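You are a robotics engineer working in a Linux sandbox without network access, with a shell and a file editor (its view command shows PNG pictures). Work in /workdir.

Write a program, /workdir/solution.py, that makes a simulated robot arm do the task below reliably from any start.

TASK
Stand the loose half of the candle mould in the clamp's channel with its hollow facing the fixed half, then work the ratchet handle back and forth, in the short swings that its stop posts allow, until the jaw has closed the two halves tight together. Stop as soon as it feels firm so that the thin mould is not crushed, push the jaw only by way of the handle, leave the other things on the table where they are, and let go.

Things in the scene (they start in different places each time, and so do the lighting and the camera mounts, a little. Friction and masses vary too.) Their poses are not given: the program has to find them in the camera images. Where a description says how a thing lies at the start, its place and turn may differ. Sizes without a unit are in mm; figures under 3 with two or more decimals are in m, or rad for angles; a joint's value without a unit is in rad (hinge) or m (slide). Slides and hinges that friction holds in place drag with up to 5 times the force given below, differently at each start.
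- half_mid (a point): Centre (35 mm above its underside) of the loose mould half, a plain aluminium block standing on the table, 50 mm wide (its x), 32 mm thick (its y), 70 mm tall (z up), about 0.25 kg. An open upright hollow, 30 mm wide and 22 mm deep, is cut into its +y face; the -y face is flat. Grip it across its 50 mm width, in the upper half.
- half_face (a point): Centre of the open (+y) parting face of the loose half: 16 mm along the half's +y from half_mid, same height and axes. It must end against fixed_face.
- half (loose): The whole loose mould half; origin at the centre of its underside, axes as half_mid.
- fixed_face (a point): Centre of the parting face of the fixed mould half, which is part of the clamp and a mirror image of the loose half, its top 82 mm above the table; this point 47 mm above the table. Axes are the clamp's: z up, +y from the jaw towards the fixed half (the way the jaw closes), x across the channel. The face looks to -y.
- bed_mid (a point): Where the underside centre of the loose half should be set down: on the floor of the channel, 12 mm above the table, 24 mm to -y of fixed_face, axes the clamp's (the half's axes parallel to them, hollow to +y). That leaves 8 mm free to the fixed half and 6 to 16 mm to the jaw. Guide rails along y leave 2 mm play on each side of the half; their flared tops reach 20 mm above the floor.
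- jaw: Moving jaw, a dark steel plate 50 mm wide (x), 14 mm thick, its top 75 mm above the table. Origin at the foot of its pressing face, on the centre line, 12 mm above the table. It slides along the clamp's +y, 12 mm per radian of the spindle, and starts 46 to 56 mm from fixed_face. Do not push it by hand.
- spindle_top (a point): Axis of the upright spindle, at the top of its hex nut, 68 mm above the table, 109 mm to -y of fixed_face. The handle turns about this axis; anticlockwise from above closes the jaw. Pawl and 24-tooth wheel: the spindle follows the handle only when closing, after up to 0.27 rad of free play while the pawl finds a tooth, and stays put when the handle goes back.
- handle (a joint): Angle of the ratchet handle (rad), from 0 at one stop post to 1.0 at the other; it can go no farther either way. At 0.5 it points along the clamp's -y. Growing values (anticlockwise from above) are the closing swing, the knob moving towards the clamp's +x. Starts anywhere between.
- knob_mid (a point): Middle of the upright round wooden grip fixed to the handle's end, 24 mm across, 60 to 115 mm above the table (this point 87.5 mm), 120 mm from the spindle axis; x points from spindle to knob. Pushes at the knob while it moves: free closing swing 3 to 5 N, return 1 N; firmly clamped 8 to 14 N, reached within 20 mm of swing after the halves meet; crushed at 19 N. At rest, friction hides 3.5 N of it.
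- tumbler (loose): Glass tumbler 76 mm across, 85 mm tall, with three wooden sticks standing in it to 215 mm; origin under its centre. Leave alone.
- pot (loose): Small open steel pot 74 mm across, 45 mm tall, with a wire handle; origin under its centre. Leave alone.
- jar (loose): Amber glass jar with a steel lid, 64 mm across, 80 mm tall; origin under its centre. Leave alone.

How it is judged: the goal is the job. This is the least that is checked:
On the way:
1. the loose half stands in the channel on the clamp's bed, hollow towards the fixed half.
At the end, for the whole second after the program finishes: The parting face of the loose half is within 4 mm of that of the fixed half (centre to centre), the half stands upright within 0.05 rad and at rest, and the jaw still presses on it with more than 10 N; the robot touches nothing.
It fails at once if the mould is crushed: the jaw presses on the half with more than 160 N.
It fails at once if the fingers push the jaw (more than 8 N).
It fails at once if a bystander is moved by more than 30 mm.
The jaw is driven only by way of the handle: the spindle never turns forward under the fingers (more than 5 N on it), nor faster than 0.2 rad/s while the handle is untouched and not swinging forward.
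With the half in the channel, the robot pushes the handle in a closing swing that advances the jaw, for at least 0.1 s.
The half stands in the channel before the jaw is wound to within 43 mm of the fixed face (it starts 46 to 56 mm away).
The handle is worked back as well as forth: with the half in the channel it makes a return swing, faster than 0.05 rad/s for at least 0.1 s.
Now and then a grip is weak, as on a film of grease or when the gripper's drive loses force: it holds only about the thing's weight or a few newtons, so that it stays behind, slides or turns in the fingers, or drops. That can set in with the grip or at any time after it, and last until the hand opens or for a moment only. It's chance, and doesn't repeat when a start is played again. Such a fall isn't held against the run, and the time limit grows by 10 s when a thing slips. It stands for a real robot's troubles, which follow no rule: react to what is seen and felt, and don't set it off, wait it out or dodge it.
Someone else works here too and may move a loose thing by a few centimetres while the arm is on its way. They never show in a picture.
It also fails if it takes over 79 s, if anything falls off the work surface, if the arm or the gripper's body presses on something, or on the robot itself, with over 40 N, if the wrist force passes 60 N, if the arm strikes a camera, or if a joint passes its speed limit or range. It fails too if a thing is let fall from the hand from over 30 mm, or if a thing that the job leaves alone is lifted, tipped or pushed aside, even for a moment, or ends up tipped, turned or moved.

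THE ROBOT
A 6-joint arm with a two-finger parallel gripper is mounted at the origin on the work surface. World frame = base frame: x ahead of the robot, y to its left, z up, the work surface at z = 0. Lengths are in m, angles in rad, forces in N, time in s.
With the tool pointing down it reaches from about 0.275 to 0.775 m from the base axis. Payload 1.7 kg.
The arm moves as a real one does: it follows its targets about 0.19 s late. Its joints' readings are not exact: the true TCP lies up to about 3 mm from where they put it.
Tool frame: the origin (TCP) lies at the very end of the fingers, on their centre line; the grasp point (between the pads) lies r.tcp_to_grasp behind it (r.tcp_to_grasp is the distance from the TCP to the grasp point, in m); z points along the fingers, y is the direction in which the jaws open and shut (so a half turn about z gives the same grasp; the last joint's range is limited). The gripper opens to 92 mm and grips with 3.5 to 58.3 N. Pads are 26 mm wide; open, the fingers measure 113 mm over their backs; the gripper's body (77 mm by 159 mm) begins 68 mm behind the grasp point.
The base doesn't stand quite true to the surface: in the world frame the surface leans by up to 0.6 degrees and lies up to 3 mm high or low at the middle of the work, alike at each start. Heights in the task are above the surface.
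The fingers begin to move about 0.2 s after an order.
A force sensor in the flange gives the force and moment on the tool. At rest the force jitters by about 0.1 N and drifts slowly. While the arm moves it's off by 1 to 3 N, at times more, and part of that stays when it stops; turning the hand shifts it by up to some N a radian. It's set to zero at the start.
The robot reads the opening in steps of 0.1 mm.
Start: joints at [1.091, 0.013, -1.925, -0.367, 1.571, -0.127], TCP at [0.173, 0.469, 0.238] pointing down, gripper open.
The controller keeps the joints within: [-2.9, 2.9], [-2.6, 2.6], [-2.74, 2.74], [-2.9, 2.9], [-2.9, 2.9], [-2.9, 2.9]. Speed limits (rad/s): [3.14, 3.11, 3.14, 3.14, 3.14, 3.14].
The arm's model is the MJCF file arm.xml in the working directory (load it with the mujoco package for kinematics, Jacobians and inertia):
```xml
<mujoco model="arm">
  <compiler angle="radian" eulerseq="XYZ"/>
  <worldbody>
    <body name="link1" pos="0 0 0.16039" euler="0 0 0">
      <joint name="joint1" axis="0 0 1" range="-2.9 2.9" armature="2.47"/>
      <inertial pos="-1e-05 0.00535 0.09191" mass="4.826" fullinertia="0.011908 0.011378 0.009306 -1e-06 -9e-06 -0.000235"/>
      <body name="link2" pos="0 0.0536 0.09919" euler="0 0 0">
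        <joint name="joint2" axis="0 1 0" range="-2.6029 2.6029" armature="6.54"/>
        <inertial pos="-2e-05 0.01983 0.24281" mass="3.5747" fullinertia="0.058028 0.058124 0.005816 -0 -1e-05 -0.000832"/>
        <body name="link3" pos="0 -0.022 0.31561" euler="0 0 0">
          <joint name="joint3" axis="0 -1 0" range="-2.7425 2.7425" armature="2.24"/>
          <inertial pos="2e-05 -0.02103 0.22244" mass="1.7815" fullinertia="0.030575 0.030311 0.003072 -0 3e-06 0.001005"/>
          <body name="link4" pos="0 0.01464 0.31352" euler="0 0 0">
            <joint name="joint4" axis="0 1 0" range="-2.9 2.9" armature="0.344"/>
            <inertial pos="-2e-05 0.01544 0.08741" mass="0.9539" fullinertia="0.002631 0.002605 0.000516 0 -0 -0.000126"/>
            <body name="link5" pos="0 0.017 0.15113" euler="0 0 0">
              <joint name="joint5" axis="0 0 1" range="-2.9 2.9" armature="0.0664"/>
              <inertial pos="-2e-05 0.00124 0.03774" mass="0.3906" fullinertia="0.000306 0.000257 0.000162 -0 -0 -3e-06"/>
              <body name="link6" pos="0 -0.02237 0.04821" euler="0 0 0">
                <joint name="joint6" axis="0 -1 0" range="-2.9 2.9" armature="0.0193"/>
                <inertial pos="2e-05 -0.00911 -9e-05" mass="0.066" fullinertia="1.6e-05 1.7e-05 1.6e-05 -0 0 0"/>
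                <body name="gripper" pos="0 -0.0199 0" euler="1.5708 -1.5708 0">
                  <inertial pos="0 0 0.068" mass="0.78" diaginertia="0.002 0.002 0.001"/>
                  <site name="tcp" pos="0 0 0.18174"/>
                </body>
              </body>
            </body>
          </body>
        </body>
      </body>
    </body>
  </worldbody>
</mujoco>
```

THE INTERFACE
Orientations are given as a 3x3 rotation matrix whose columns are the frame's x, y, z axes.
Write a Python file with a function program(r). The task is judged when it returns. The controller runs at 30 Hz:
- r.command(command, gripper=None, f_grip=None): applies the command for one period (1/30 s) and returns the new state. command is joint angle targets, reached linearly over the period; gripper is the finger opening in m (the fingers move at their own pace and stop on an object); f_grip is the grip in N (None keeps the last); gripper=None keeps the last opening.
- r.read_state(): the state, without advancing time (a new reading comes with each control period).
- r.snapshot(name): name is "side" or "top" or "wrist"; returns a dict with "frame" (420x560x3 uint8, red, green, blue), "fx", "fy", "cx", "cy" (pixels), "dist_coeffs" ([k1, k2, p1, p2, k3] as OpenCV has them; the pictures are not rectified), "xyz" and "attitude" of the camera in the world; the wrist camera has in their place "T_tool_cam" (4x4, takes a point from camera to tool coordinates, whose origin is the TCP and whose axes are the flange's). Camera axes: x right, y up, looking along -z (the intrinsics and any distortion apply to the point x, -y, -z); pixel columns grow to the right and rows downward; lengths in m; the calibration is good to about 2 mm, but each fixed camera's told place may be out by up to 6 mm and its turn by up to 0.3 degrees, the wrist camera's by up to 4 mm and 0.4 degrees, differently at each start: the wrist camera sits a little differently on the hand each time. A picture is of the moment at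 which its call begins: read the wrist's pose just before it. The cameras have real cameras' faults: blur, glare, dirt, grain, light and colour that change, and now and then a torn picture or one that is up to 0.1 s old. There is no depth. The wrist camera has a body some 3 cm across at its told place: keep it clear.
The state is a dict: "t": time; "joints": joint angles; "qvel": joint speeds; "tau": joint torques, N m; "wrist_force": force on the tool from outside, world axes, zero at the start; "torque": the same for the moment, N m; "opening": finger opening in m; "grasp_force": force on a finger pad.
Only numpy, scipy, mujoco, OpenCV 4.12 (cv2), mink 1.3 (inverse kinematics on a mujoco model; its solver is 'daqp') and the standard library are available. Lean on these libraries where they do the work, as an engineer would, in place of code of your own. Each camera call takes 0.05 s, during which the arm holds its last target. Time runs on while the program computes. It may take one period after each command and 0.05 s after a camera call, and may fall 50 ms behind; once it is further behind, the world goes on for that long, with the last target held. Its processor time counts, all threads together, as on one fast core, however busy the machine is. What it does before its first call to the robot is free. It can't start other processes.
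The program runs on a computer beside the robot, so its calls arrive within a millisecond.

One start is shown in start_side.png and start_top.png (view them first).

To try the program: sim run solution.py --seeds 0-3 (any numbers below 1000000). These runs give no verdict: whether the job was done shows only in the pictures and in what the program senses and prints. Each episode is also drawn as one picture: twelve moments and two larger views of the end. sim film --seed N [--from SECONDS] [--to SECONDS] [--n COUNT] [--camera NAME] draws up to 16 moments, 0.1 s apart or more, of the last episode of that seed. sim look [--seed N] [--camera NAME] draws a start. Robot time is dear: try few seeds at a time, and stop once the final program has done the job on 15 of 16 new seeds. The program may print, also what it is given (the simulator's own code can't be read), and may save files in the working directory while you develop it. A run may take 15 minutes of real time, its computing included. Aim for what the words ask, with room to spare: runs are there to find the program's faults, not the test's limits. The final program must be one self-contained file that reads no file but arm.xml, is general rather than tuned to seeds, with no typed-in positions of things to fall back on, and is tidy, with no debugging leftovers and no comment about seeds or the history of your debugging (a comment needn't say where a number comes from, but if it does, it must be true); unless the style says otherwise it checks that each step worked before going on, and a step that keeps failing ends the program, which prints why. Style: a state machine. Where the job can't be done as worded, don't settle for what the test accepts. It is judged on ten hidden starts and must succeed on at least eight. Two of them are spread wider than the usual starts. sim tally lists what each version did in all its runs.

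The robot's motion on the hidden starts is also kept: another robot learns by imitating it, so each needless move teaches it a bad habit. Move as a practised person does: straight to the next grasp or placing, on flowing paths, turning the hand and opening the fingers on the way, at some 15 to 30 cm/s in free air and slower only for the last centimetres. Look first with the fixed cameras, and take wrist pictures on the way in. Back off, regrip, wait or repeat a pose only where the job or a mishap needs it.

View /workdir/start_side.png

View /workdir/start_top.png

```bash
cd /workdir; ls -la; sim --help; sim run --help; sim look --help; sim film --help; nproc; python -V
```

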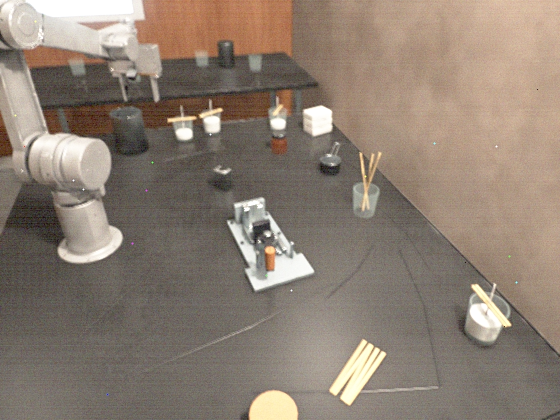

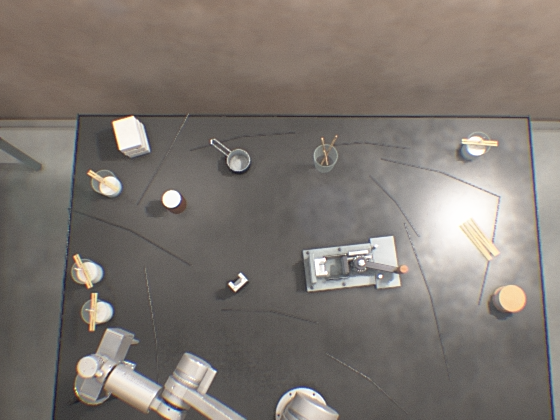

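```text
total 764
drwxr-xr-x  3 agent agent   4096 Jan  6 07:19 .
drwxr-xr-x 23 root  root    4096 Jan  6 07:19 ..
-rw-r--r--  1 agent agent   2080 Jan  1  1970 arm.xml
drwxr-xr-x  2 agent agent   4096 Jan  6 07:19 pics
-rw-r--r--  1 agent agent 432478 Jan  1  1970 start_side.png
-rw-r--r--  1 agent agent 329472 Jan  1  1970 start_top.png
usage: sim [-h] {run,look,film,tally} ...

positional arguments:
  {run,look,film,tally}

options:
  -h, --help            show this help message and exit
usage: sim run [-h] [--seeds SEEDS] [--film] program

positional arguments:
  program

options:
  -h, --help     show this help message and exit
  --seeds SEEDS
  --film
usage: sim look [-h] [--seed SEED] [--camera CAMERA]

options:
  -h, --help       show this help message and exit
  --seed SEED
  --camera CAMERA
usage: sim film [-h] [--seed SEED] [--from START] [--to STOP] [--n N]
                [--camera CAMERA]

options:
  -h, --help       show this help message and exit
  --seed SEED
  --from START
  --to STOP
  --n N
  --camera CAMERA
4
Python 3.13.15
```

```bash
cd /workdir; for s in 1 2 3 4 5 6; do sim look --seed $s --camera top; done; sim look --seed 1 --camera wrist; sim look --seed 1; ls -la pics . ; python -c "import matplotlib; print('mpl')"; python -c "import PIL; print('pil')"
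```

```text
picture: /workdir/pics/look_1.png
picture: /workdir/pics/look_2.png
picture: /workdir/pics/look_3.png
picture: /workdir/pics/look_4.png
picture: /workdir/pics/look_5.png
picture: /workdir/pics/look_6.png
picture: /workdir/pics/look_7.png
picture: /workdir/pics/look_8.png
.:
total 764
drwxr-xr-x  3 agent agent   4096 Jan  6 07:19 .
drwxr-xr-x 23 root  root    4096 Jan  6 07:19 ..
-rw-r--r--  1 agent agent   2080 Jan  1  1970 arm.xml
drwxr-xr-x  2 agent agent   4096 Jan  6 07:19 pics
-rw-r--r--  1 agent agent 432478 Jan  1  1970 start_side.png
-rw-r--r--  1 agent agent 329472 Jan  1  1970 start_top.png

pics:
total 2752
drwxr-xr-x 2 agent agent   4096 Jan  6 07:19 .
drwxr-xr-x 3 agent agent   4096 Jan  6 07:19 ..
-rw-r--r-- 1 agent agent 315395 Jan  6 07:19 look_1.png
-rw-r--r-- 1 agent agent 454868 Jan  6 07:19 look_2.png
-rw-r--r-- 1 agent agent 357059 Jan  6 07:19 look_3.png
-rw-r--r-- 1 agent agent 326819 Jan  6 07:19 look_4.png
-rw-r--r-- 1 agent agent 309026 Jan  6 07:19 look_5.png
-rw-r--r-- 1 agent agent 475782 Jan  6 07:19 look_6.png
-rw-r--r-- 1 agent agent 294132 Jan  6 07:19 look_7.png
-rw-r--r-- 1 agent agent 254293 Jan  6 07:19 look_8.png
pil
Traceback (most recent call last):
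  File "<string>", line 1, in <module>
    import matplotlib; print('mpl')
    ^^^^^^^^^^^^^^^^^
ModuleNotFoundError: No module named 'matplotlib'
```

```bash
cd /workdir; python -c "
import cv2,numpy as np
im=[cv2.imread(f'pics/look_{i}.png') for i in range(1,9)]
print([i.shape for i in im])
cv2.imwrite('m.png',np.vstack([np.hstack(im[0:3]),np.hstack(im[3:6]),np.hstack([im[6],cv2.resize(im[7],(560,420)),im[6]*0])]))
"
```

View /workdir/m.png

```text
[(420, 560, 3), (420, 560, 3), (420, 560, 3), (420, 560, 3), (420, 560, 3), (420, 560, 3), (420, 560, 3), (420, 560, 3)]
```

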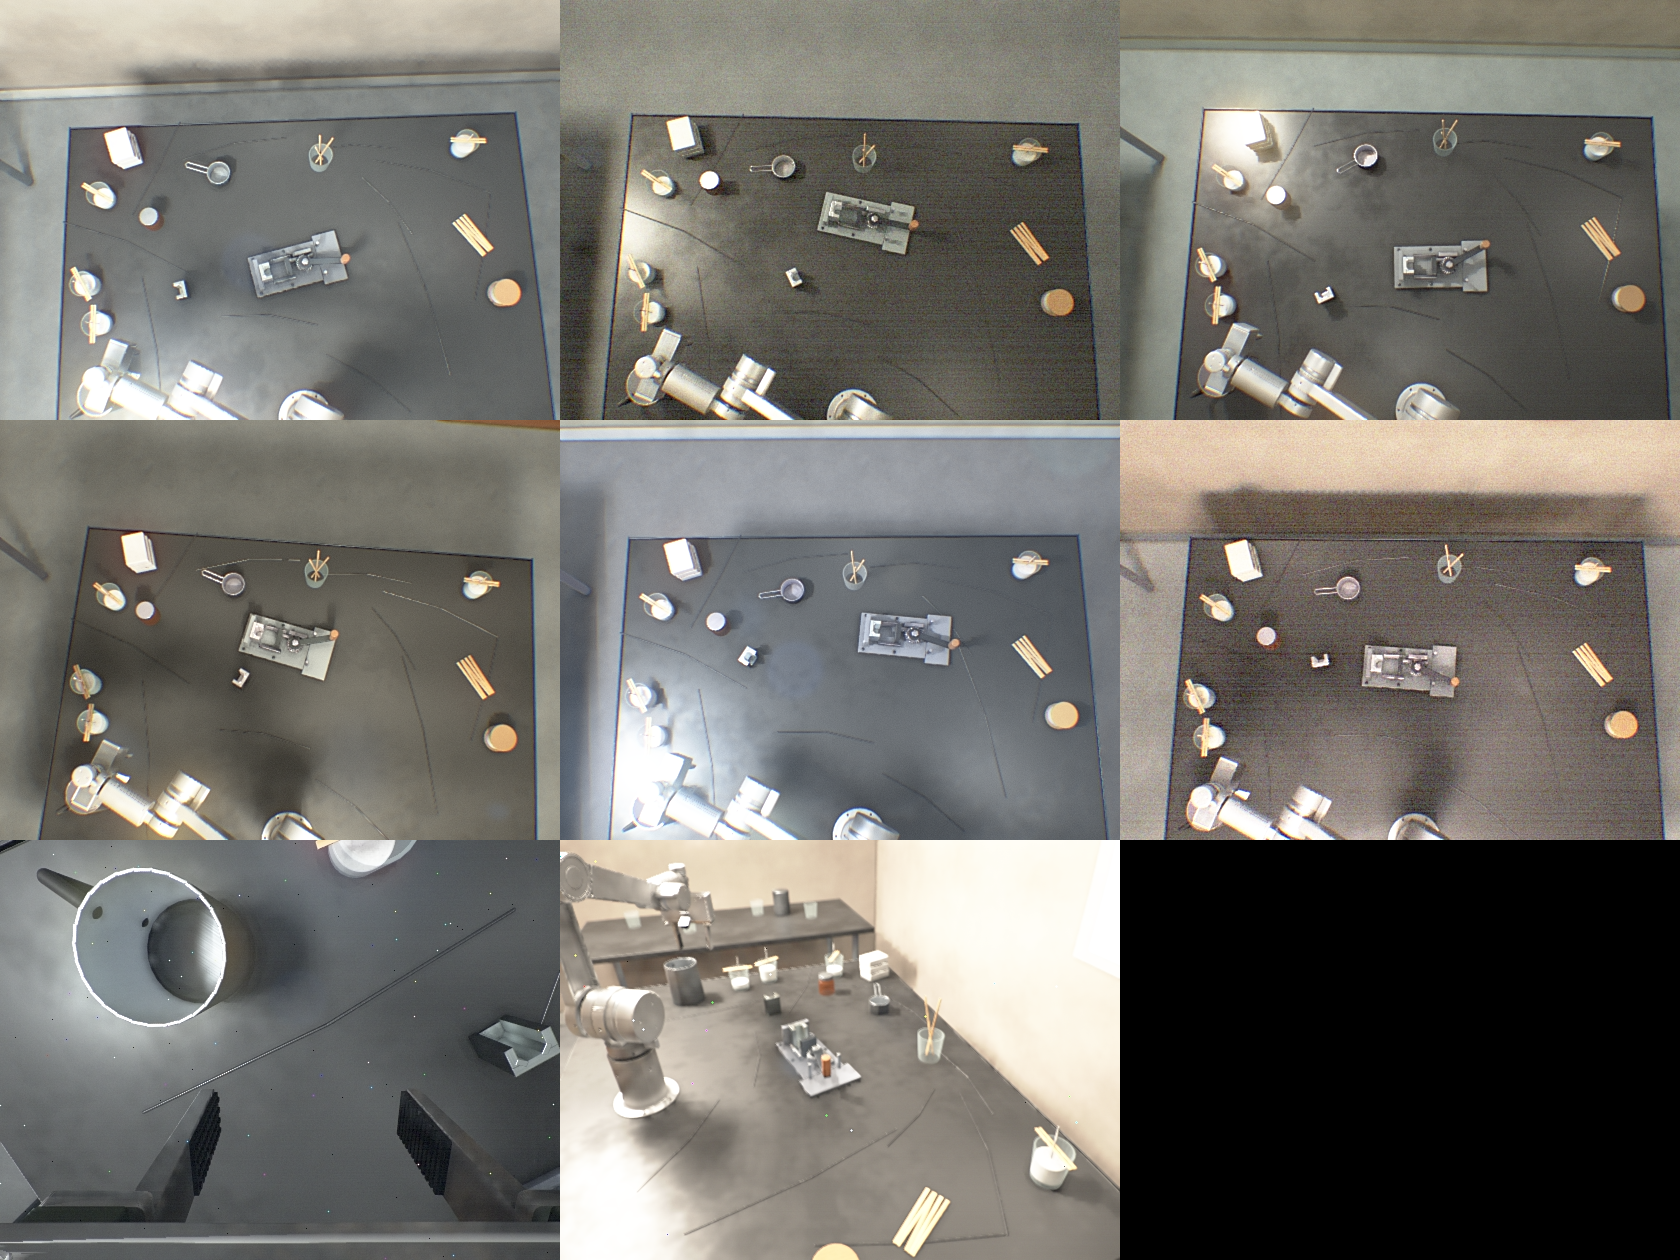

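```bash
cd /workdir; mkdir -p data; cat > dump.py <<'E'
import pickle, time, numpy as np
def program(r):
    s=r.read_state()
    d={'state':s,'g':r.tcp_to_grasp}
    for n in ['top','side','wrist']:
        d[n]=r.snapshot(n)
    d['top2']=r.snapshot('top')
    print(s, r.tcp_to_grasp, [a for a in dir(r) if a[0]!='_'])
    for n in ['top','side','wrist']: print(n,{k:v for k,v in d[n].items() if k!='frame'})
    import os
    k=len(os.listdir('data'))
    pickle.dump(d,open(f'data/s{k}.pkl','wb'))
E
time sim run dump.py --seeds 0-1; ls data pics
```

```text
seed 0: ran (1.5 s)
  peaks (forces smoothed over 0.04 s; joint_speed as a share of its limit): {'wrist_N': 0.03, 'joint_speed': 0.0}
  printed:
    {'t': 0.0, 'joints': array([ 1.09119586,  0.01328829, -1.92599723, -0.36720099,  1.57080085,
           -0.12681368]), 'qvel': array([ 5.33985712e-04, -2.59531115e-04, -9.27395766e-04, -5.95775651e-04,
           -1.19283117e-03,  8.55345275e-05]), 'tau': array([ 1.19169401e-03, -1.70414202e+01,  1.55487959e+01, -3.21446115e+00,
           -1.14888515e-02,  1.50623810e-02]), 'wrist_force': array([0., 0., 0.]), 'torque': array([-2.98966499e-05, -4.20655416e-04,  2.54458836e-04]), 'grasp_force': 0.0, 'opening': 0.09190999999999999} 0.0115 ['MotionError', 'command', 'read_state', 'snapshot', 'tcp_to_grasp']
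    top {'fx': 532.7, 'fy': 532.7, 'cx': 286.03333333333336, 'cy': 223.96666666666667, 'dist_coeffs': array([-0.0193,  0.    ,  0.    ,  0.    ,  0.    ]), 'xyz': array([0.27445044, 0.04942151, 1.66642394]), 'attitude': array([[-0.00726927,  0.98197477, -0.18887219],
           [-0.99992056, -0.00519318,  0.0114846 ],
           [ 0.01029674,  0.18894067,  0.98193452]])}
    side {'fx': 417.375, 'fy': 417.375, 'cx': 286.0625, 'cy': 187.1, 'dist_coeffs': array([ 0.16, -0.22,  0.  ,  0.  ,  0.  ]), 'xyz': array([ 0.26990707, -1.02541088,  0.73681062]), 'attitude': array([[ 0.96030753,  0.13699684, -0.24298419],
           [-0.27885456,  0.49347373, -0.82384696],
           [ 0.00704189,  0.85890369,  0.51208873]])}
    wrist {'fx': 342.44, 'fy': 342.04625000000004, 'cx': 282.32625, 'cy': 209.6225, 'dist_coeffs': array([-5.458e-02,  6.029e-02,  8.000e-05,  9.400e-04, -1.958e-02]), 'T_tool_cam': array([[-6.41226864e-04,  9.60365601e-01,  2.78742714e-01,
             7.93795154e-02],
           [ 9.99999702e-01,  7.35395784e-04, -2.33269386e-04,
            -1.68771100e-02],
           [-4.29010111e-04,  2.78742482e-01, -9.60365787e-01,
            -1.61070570e-01],
           [ 0.00000000e+00,  0.00000000e+00,  0.00000000e+00,
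             1.00000000e+00]])}
seed 1: ran (1.5 s)
  peaks (forces smoothed over 0.04 s; joint_speed as a share of its limit): {'wrist_N': 0.03, 'joint_speed': 0.0}
  printed:
    {'t': 0.0, 'joints': array([ 1.09120229,  0.01329418, -1.9260062 , -0.36720739,  1.57080266,
           -0.12679667]), 'qvel': array([-0.00032782,  0.00034798, -0.00074359, -0.00012897,  0.00120531,
            0.00117294]), 'tau': array([ 9.37760915e-03, -1.70909204e+01,  1.55674790e+01, -3.20885520e+00,
            3.02247503e-02,  3.51156343e-02]), 'wrist_force': array([0., 0., 0.]), 'torque': array([0.00487564, 0.00325024, 0.00183719]), 'grasp_force': 0.0, 'opening': 0.09190999999999999} 0.0115 ['MotionError', 'command', 'read_state', 'snapshot', 'tcp_to_grasp']
    top {'fx': 532.7, 'fy': 532.7, 'cx': 286.03333333333336, 'cy': 223.96666666666667, 'dist_coeffs': array([-0.0193,  0.    ,  0.    ,  0.    ,  0.    ]), 'xyz': array([0.25702091, 0.06019851, 1.68744311]), 'attitude': array([[-3.55825048e-02,  9.80293155e-01, -1.94317305e-01],
           [-9.99366560e-01, -3.47861182e-02,  7.51025162e-03],
           [ 6.02703529e-04,  1.94461450e-01,  9.80909976e-01]])}
    side {'fx': 417.375, 'fy': 417.375, 'cx': 286.0625, 'cy': 187.1, 'dist_coeffs': array([ 0.16, -0.22,  0.  ,  0.  ,  0.  ]), 'xyz': array([ 0.26952594, -1.01094253,  0.75109052]), 'attitude': array([[ 0.95473248,  0.17492147, -0.24060001],
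           [-0.29646592,  0.49327215, -0.81779615],
           [-0.02436882,  0.85210625,  0.5228012 ]])}
    wrist {'fx': 342.44, 'fy': 342.04625000000004, 'cx': 282.32625, 'cy': 209.6225, 'dist_coeffs': array([-5.458e-02,  6.029e-02,  8.000e-05,  9.400e-04, -1.958e-02]), 'T_tool_cam': array([[-6.41226864e-04,  9.60365601e-01,  2.78742714e-01,
             7.93798372e-02],
           [ 9.99999702e-01,  7.35395784e-04, -2.33269386e-04,
            -1.68796262e-02],
           [-4.29010111e-04,  2.78742482e-01, -9.60365787e-01,
            -1.61072651e-01],
           [ 0.00000000e+00,  0.00000000e+00,  0.00000000e+00,
             1.00000000e+00]])}
2 run
data:
s0.pkl
s1.pkl

pics:
look_1.png
look_2.png
look_3.png
look_4.png
look_5.png
look_6.png
look_7.png
look_8.png

real	0m3.704s
user	0m0.021s
sys	0m0.013s
```

```bash
cd /workdir; sed -i '/print(/d' dump.py; sim run dump.py --seeds 2-15 >/dev/null; cat > lib.py <<'E'
import numpy as np, cv2, mujoco, pickle
m=mujoco.MjModel.from_xml_path('arm.xml'); d=mujoco.MjData(m)
def fk(q):
    d.qpos[:]=q; mujoco.mj_kinematics(m,d)
    T=np.eye(4); T[:3,:3]=d.site_xmat[0].reshape(3,3); T[:3,3]=d.site_xpos[0]; return T
def campose(s,q=None):
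    if 'xyz' in s:
        T=np.eye(4);T[:3,:3]=s['attitude'];T[:3,3]=s['xyz']
    else: T=fk(q)@s['T_tool_cam']
    return T@np.diag([1,-1,-1,1.])
def K(s): return np.array([[s['fx'],0,s['cx']],[0,s['fy'],s['cy']],[0,0,1]])
def proj(s,T,P):
    P=np.asarray(P,float).reshape(-1,3); Pc=(P-T[:3,3])@T[:3,:3]
    return cv2.projectPoints(Pc,np.zeros(3),np.zeros(3),K(s),s['dist_coeffs'])[0][:,0]
def back(s,T,uv,z):
    n=cv2.undistortPoints(np.array(uv,float).reshape(-1,1,2),K(s),s['dist_coeffs'])[:,0]
    v=np.c_[n,np.ones(len(n))]@T[:3,:3].T
    return T[:3,3]+v*((z-T[2,3])/v[:,2:])
def ortho(s,T,z,x0,x1,y0,y1,res):
    X,Y=np.meshgrid(np.arange(x1,x0,-res),np.arange(y1,y0,-res),indexing='ij')
    uv=proj(s,T,np.c_[X.ravel(),Y.ravel(),np.full(X.size,z)]).astype('f4')
    return cv2.remap(s['frame'],uv[:,0].reshape(X.shape),uv[:,1].reshape(X.shape),cv2.INTER_CUBIC)
E
python -c "
from lib import *
print(fk([1.091, 0.013, -1.925, -0.367, 1.571, -0.127]))
ims=[]
for k in range(16):
    D=pickle.load(open(f'data/s{k}.pkl','rb'));s=D['top']
    ims.append(ortho(s,campose(s),0.04,0.2,0.8,-0.4,0.55,0.002)[:300,:475,::-1])
cv2.imwrite('m.png',np.vstack([np.hstack(ims[i:i+4]) for i in range(0,16,4)]))
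"
```

View /workdir/m.png

```text
[[ 3.45526699e-01  9.38408878e-01 -2.78138463e-04  1.72819798e-01]
 [ 9.38408903e-01 -3.45526733e-01 -8.53918083e-05  4.69223399e-01]
 [-1.76236706e-04 -2.31502461e-04 -9.99999958e-01  2.38556888e-01]
 [ 0.00000000e+00  0.00000000e+00  0.00000000e+00  1.00000000e+00]]
```

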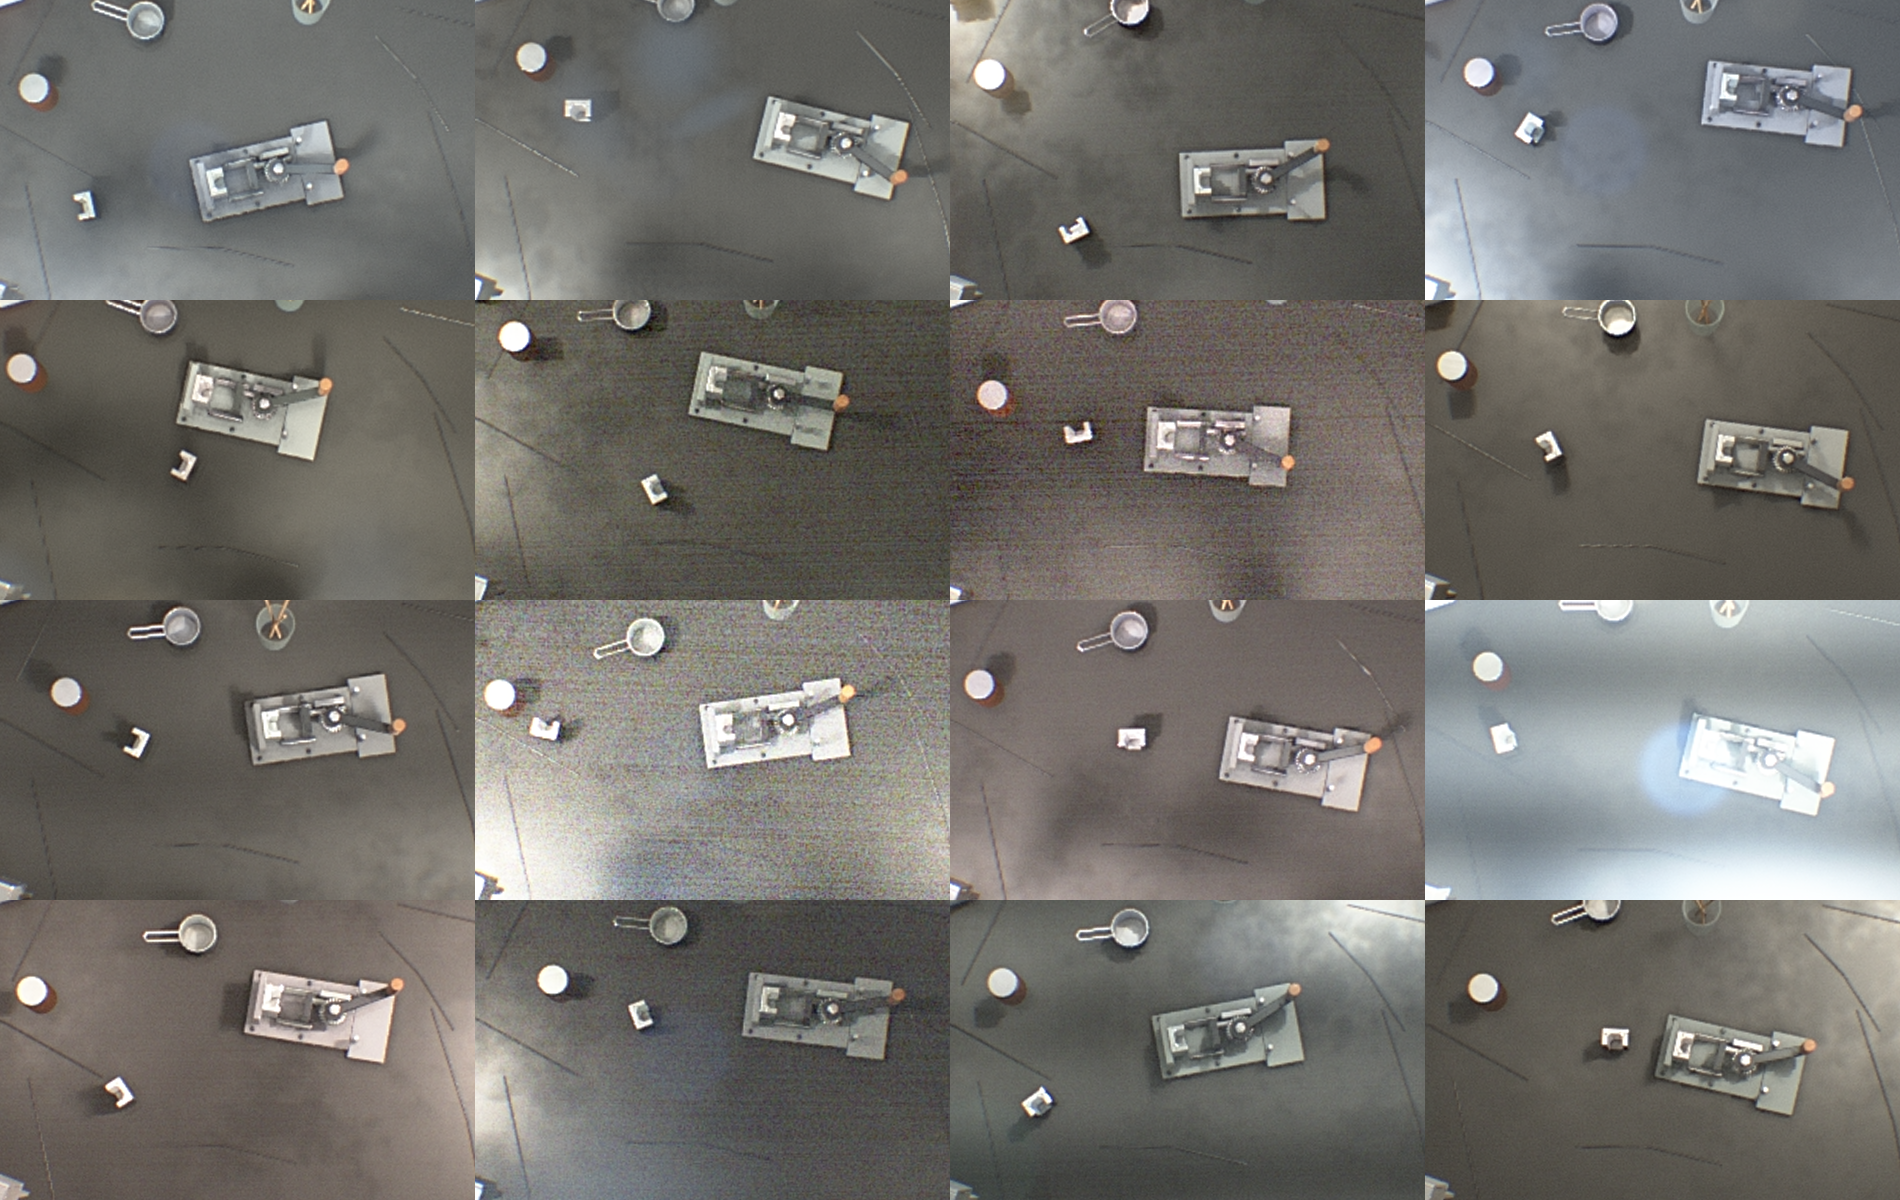

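```bash
cd /workdir; cat > survey.py <<'E'
import pickle, numpy as np, mujoco
from scipy.spatial.transform import Rotation as Ro
m=mujoco.MjModel.from_xml_path('arm.xml'); d=mujoco.MjData(m)
def fk(q):
    d.qpos[:]=q; mujoco.mj_kinematics(m,d); mujoco.mj_comPos(m,d)
    return d.site_xpos[0].copy(), d.site_xmat[0].reshape(3,3).copy()
def ik(q,p,R):
    q=q.copy();J=np.zeros((6,6))
    for i in range(8):
        P,Q=fk(q); mujoco.mj_jacSite(m,d,J[:3],J[3:],0)
        q+=np.linalg.solve(J.T@J+1e-6*np.eye(6),J.T@np.r_[p-P,Ro.from_matrix(R@Q.T).as_rotvec()])
    return q
def Rd(y): c,s=np.cos(y),np.sin(y); return np.array([[c,s,0],[s,-c,0],[0,0,-1]])
def program(r):
    q=r.read_state()['joints']; p,R=fk(q); cur=np.r_[p,np.arctan2(R[1,0],R[0,0])]
    out=[];log=[]
    out.append((r.snapshot('top'),q,0));out.append((r.snapshot('side'),q,0))
    for w in [(.386,.38,.16,1.57,.092),(.386,.38,.10,1.57,.075),(.44,.10,.20,1.57,.092),(.44,.10,.13,1.57,.05),(.44,.0,.15,1.57,.092),(.46,-.1,.16,1.57,.092),(.46,-.05,.16,0,.092),(.44,.08,.14,0,.092),(.44,.10,.14,-1.57,.092),(.46,0,.17,-1.57,.092),(.52,0.02,.16,-2.8,.092)]:
        g=np.array(w[:4]); T=max(np.linalg.norm(g[:3]-cur[:3])/.2,abs(g[3]-cur[3])/1.2,.6); n=int(T*30)
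        for i in range(n+18):
            u=min(1,(i+1)/n);u=u**3*(10-15*u+6*u*u); x=cur+(g-cur)*u
            q=ik(q,x[:3],Rd(x[3])); s=r.command(q,w[4]); log.append((q,s))
        cur=g
        out.append((r.snapshot('wrist'),s['joints'],s['opening']))
    pickle.dump((out,log),open('survey.pkl','wb'))
E
sim run survey.py --seeds 1; python -c "
from lib import *
o,l=pickle.load(open('survey.pkl','rb'))
im=[a[0]['frame'][...,::-1] for a in o[1:]]
cv2.imwrite('m.png',np.vstack([np.hstack(im[i:i+3]) for i in range(0,12,3)]))"
```

View /workdir/m.png

```text
seed 1: ran (18.48 s)
  peaks (forces smoothed over 0.04 s; joint_speed as a share of its limit): {'wrist_N': 1.22, 'joint_speed': 0.73}
seed 1 drawn, picture: /workdir/pics/film_17_1.png
1 run
```

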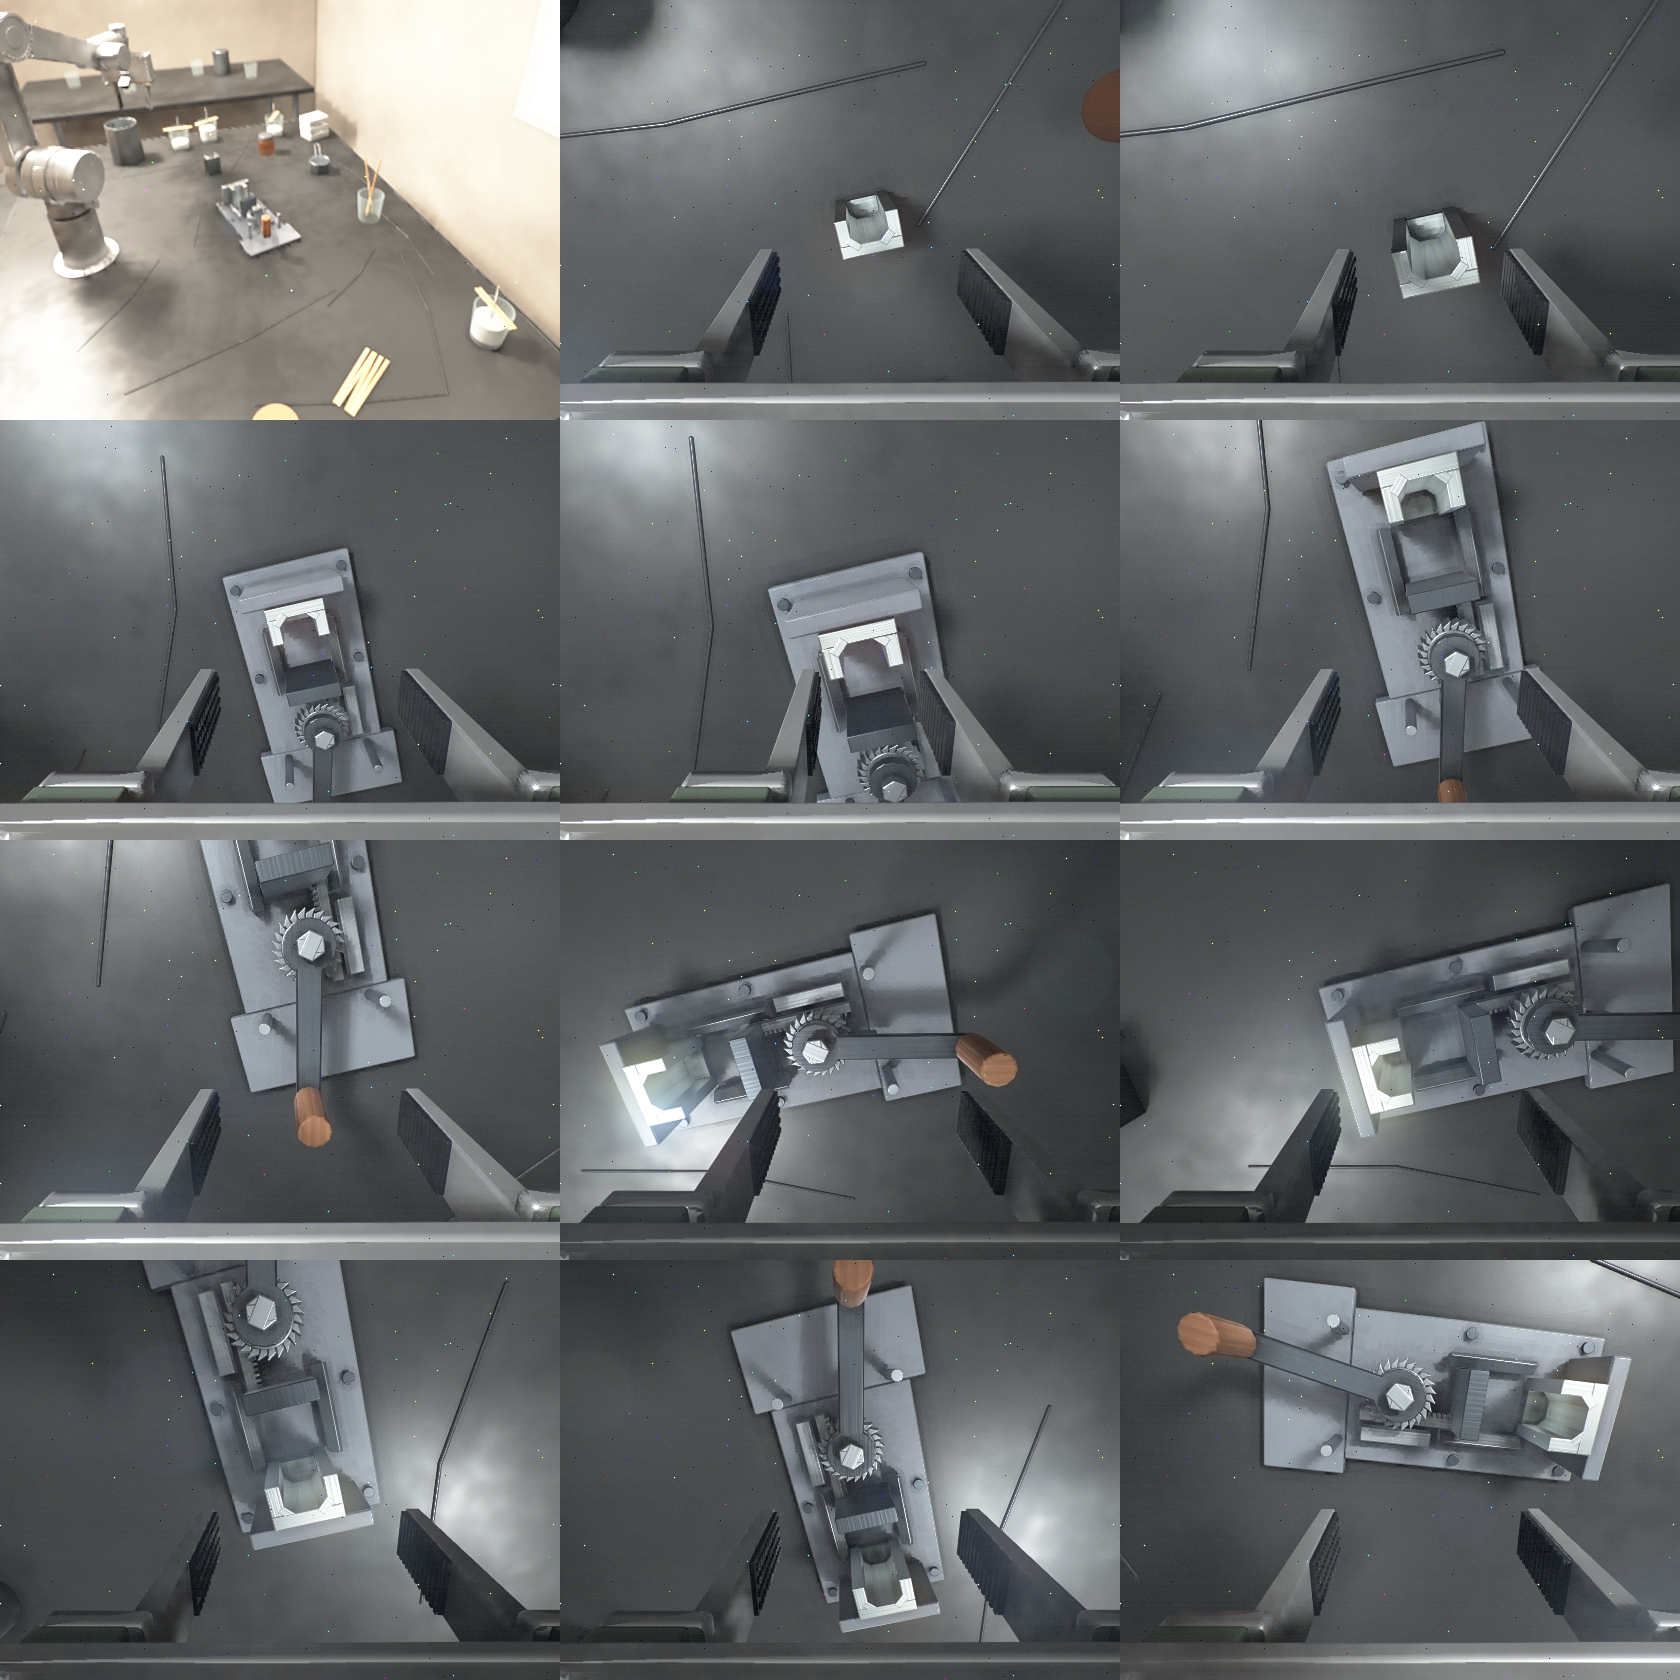

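```bash
cd /workdir; cat > t1.py <<'E'
from lib import *
o,l=pickle.load(open('survey.pkl','rb'))
def tri(obs):
    A=np.zeros((3,3));b=np.zeros(3)
    for i,uv in obs:
        s,q,_=o[i];T=campose(s,q);v=back(s,T,uv,0)[0]-T[:3,3];v/=np.linalg.norm(v);M=np.eye(3)-np.outer(v,v);A+=M;b+=M@T[:3,3]
    P=np.linalg.solve(A,b)
    return P,[np.round(proj(o[i][0],campose(*o[i][:2]),P)[0]-uv,1) for i,uv in obs]
def t(*a): return [(1+int(x//560)+3*int(y//420),(x%560,y%420)) for x,y in a]
pts=dict(spin=t((324,739),(1457,664),(311,945),(816,1051),(1559,1031),(261,1312),(852,1456),(1399,1397)),
knob=t((314,1131),(1000,1069),(1198,1334)),
postA=t((264,1029),(893,1092),(1411,730),(897,1375),(1333,1321),(1630,1081)),
postB=t((385,1001),(868,974),(1623,945),(777,1404),(1327,1450)),
wA=t((231,1018),(886,1101),(1376,700),(925,1371),(1356,1289),(261,755)),
wB=t((403,979),(850,934),(1574,908),(757,1413),(1343,1472),(394,730)),
eA=t((250,1092),(1393,766),(914,1279),(1265,1278)),
eB=t((415,1056),(935,914),(731,1330),(1263,1465)),
fA=t((223,577),(769,589),(1327,463),(943,1599)),
fB=t((348,548),(922,552),(1319,989),(625,1008)),
hA=t((264,608),(819,634),(1377,472),(345,1515),(915,1608)),
hB=t((323,598),(895,619),(1456,452),(272,1529),(857,1619),(1352,1047)),
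bA=t((1340,459),(374,1524),(940,1613),(1631,1358),(1362,1136)),
bB=t((1484,422),(254,1549),(842,1632),(1598,1480),(1326,1023)),
)
R={k:tri(v) for k,v in pts.items()}
sp=R['spin'][0]; y=(R['fA'][0]+R['fB'][0]-R['eA'][0]-R['eB'][0]);y[2]=0;y/=np.linalg.norm(y);x=np.cross(y,[0,0,1]);O=sp+.109*y;O[2]=0
print(O,np.arctan2(x[1],x[0]))
for k,(P,e) in R.items(): print(k,np.round(np.array([(P-O)@x,(P-O)@y,P[2]])*1000,1),np.abs(e).max())
ims=[]
for i,z in [(6,.012),(8,.012),(12,.012),(6,.082),(10,.075),(11,.082)]:
    s,q,_=o[i];X,Y=np.meshgrid(np.arange(-.08,.08,.0005),np.arange(.09,-.25,-.0005))
    uv=proj(s,campose(s,q),O+X.reshape(-1,1)*x+Y.reshape(-1,1)*y+[0,0,z]).astype('f4')
    ims.append(cv2.remap(s['frame'],uv[:,0].reshape(X.shape),uv[:,1].reshape(X.shape),cv2.INTER_CUBIC)[...,::-1])
cv2.imwrite('m.png',np.hstack(ims))
cv2.imwrite('m2.png',np.hstack([cv2.resize(o[i][0]['frame'][y:y+280,x:x+280,::-1],None,fx=3,fy=3,interpolation=cv2.INTER_CUBIC) for i,x,y in[(3,170,140),(10,150,40)]]))
# tracking lag
q=np.array([a for a,s in l]);j=np.array([s['joints'] for a,s in l]);F=np.array([s['wrist_force'] for a,s in l])
for k in range(3,9): print(k,np.abs(q[:-k]-j[k:]).max(0).round(4))
print(F[::20].round(1)); print((q-j)[-1])
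E
python t1.py
```

View /workdir/m.png

View /workdir/m2.png

```text
[0.44292517 0.09091598 0.        ] 0.21622080672356603
spin [  -0.  -109.    70.5] 6.2
knob [ -25.  -225.9  118.8] 5.0
postA [ -47.3 -160.4   67. ] 6.4
postB [  48.  -159.9   62.3] 4.4
wA [ -79.8 -156.2   11.3] 4.0
wB [  79.3 -153.7   13.3] 3.5
eA [ -80.2 -233.7   10.1] 4.8
eB [  79.1 -225.5   23.3] 4.1
fA [-61.4  59.5  40.4] 12.3
fB [60.3 61.8 15.1] 2.2
hA [-26.5  32.2  82.1] 4.6
hB [23.6 31.8 83.7] 7.0
bA [-45.8  45.3  76.8] 7.2
bB [43.3 46.3 77.9] 4.4
3 [0.061  0.0542 0.03   0.0632 0.     0.1845]
4 [0.0361 0.0321 0.0189 0.0393 0.     0.1087]
5 [0.0169 0.0144 0.0089 0.0217 0.     0.0465]
6 [0.0241 0.014  0.0106 0.0265 0.     0.0681]
7 [0.0482 0.0358 0.0222 0.0505 0.     0.1395]
8 [0.0732 0.0579 0.0342 0.0753 0.     0.2138]
[[ 0.   0.  -0.1]
 [-0.2  0.3  0.2]
 [ 1.3  1.9 -0.2]
 [ 0.8  1.8 -0.2]
 [ 1.5  2.   0.3]
 [ 0.9  2.4 -1.3]
 [ 1.9  1.1 -0.7]
 [ 1.4  1.8  0.5]
 [ 0.6  2.   1. ]
 [ 0.7  2.  -0.2]
 [ 1.4  2.4 -0.4]
 [ 1.5  1.7 -0.2]
 [ 1.3  1.9  0.7]
 [ 1.4  2.1  0.1]
 [-0.6 -0.6  1. ]
 [-5.5 -0.   0.8]
 [-5.3 -0.3 -0.7]
 [-5.9  0.2  0.1]
 [-5.9 -0.4  0.7]
 [-8.4  3.7  1. ]
 [-7.1  7.6 -0.7]
 [-8.1  9.5 -0.8]
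 [-7.3  7.7 -0.8]
 [-7.8  7.3  0.6]
 [-2.1 10.  -0.2]]
[ 5.11169225e-04  6.93213299e-04  1.21143747e-04 -5.63972789e-04
  4.44910209e-06  2.69369866e-04]
```

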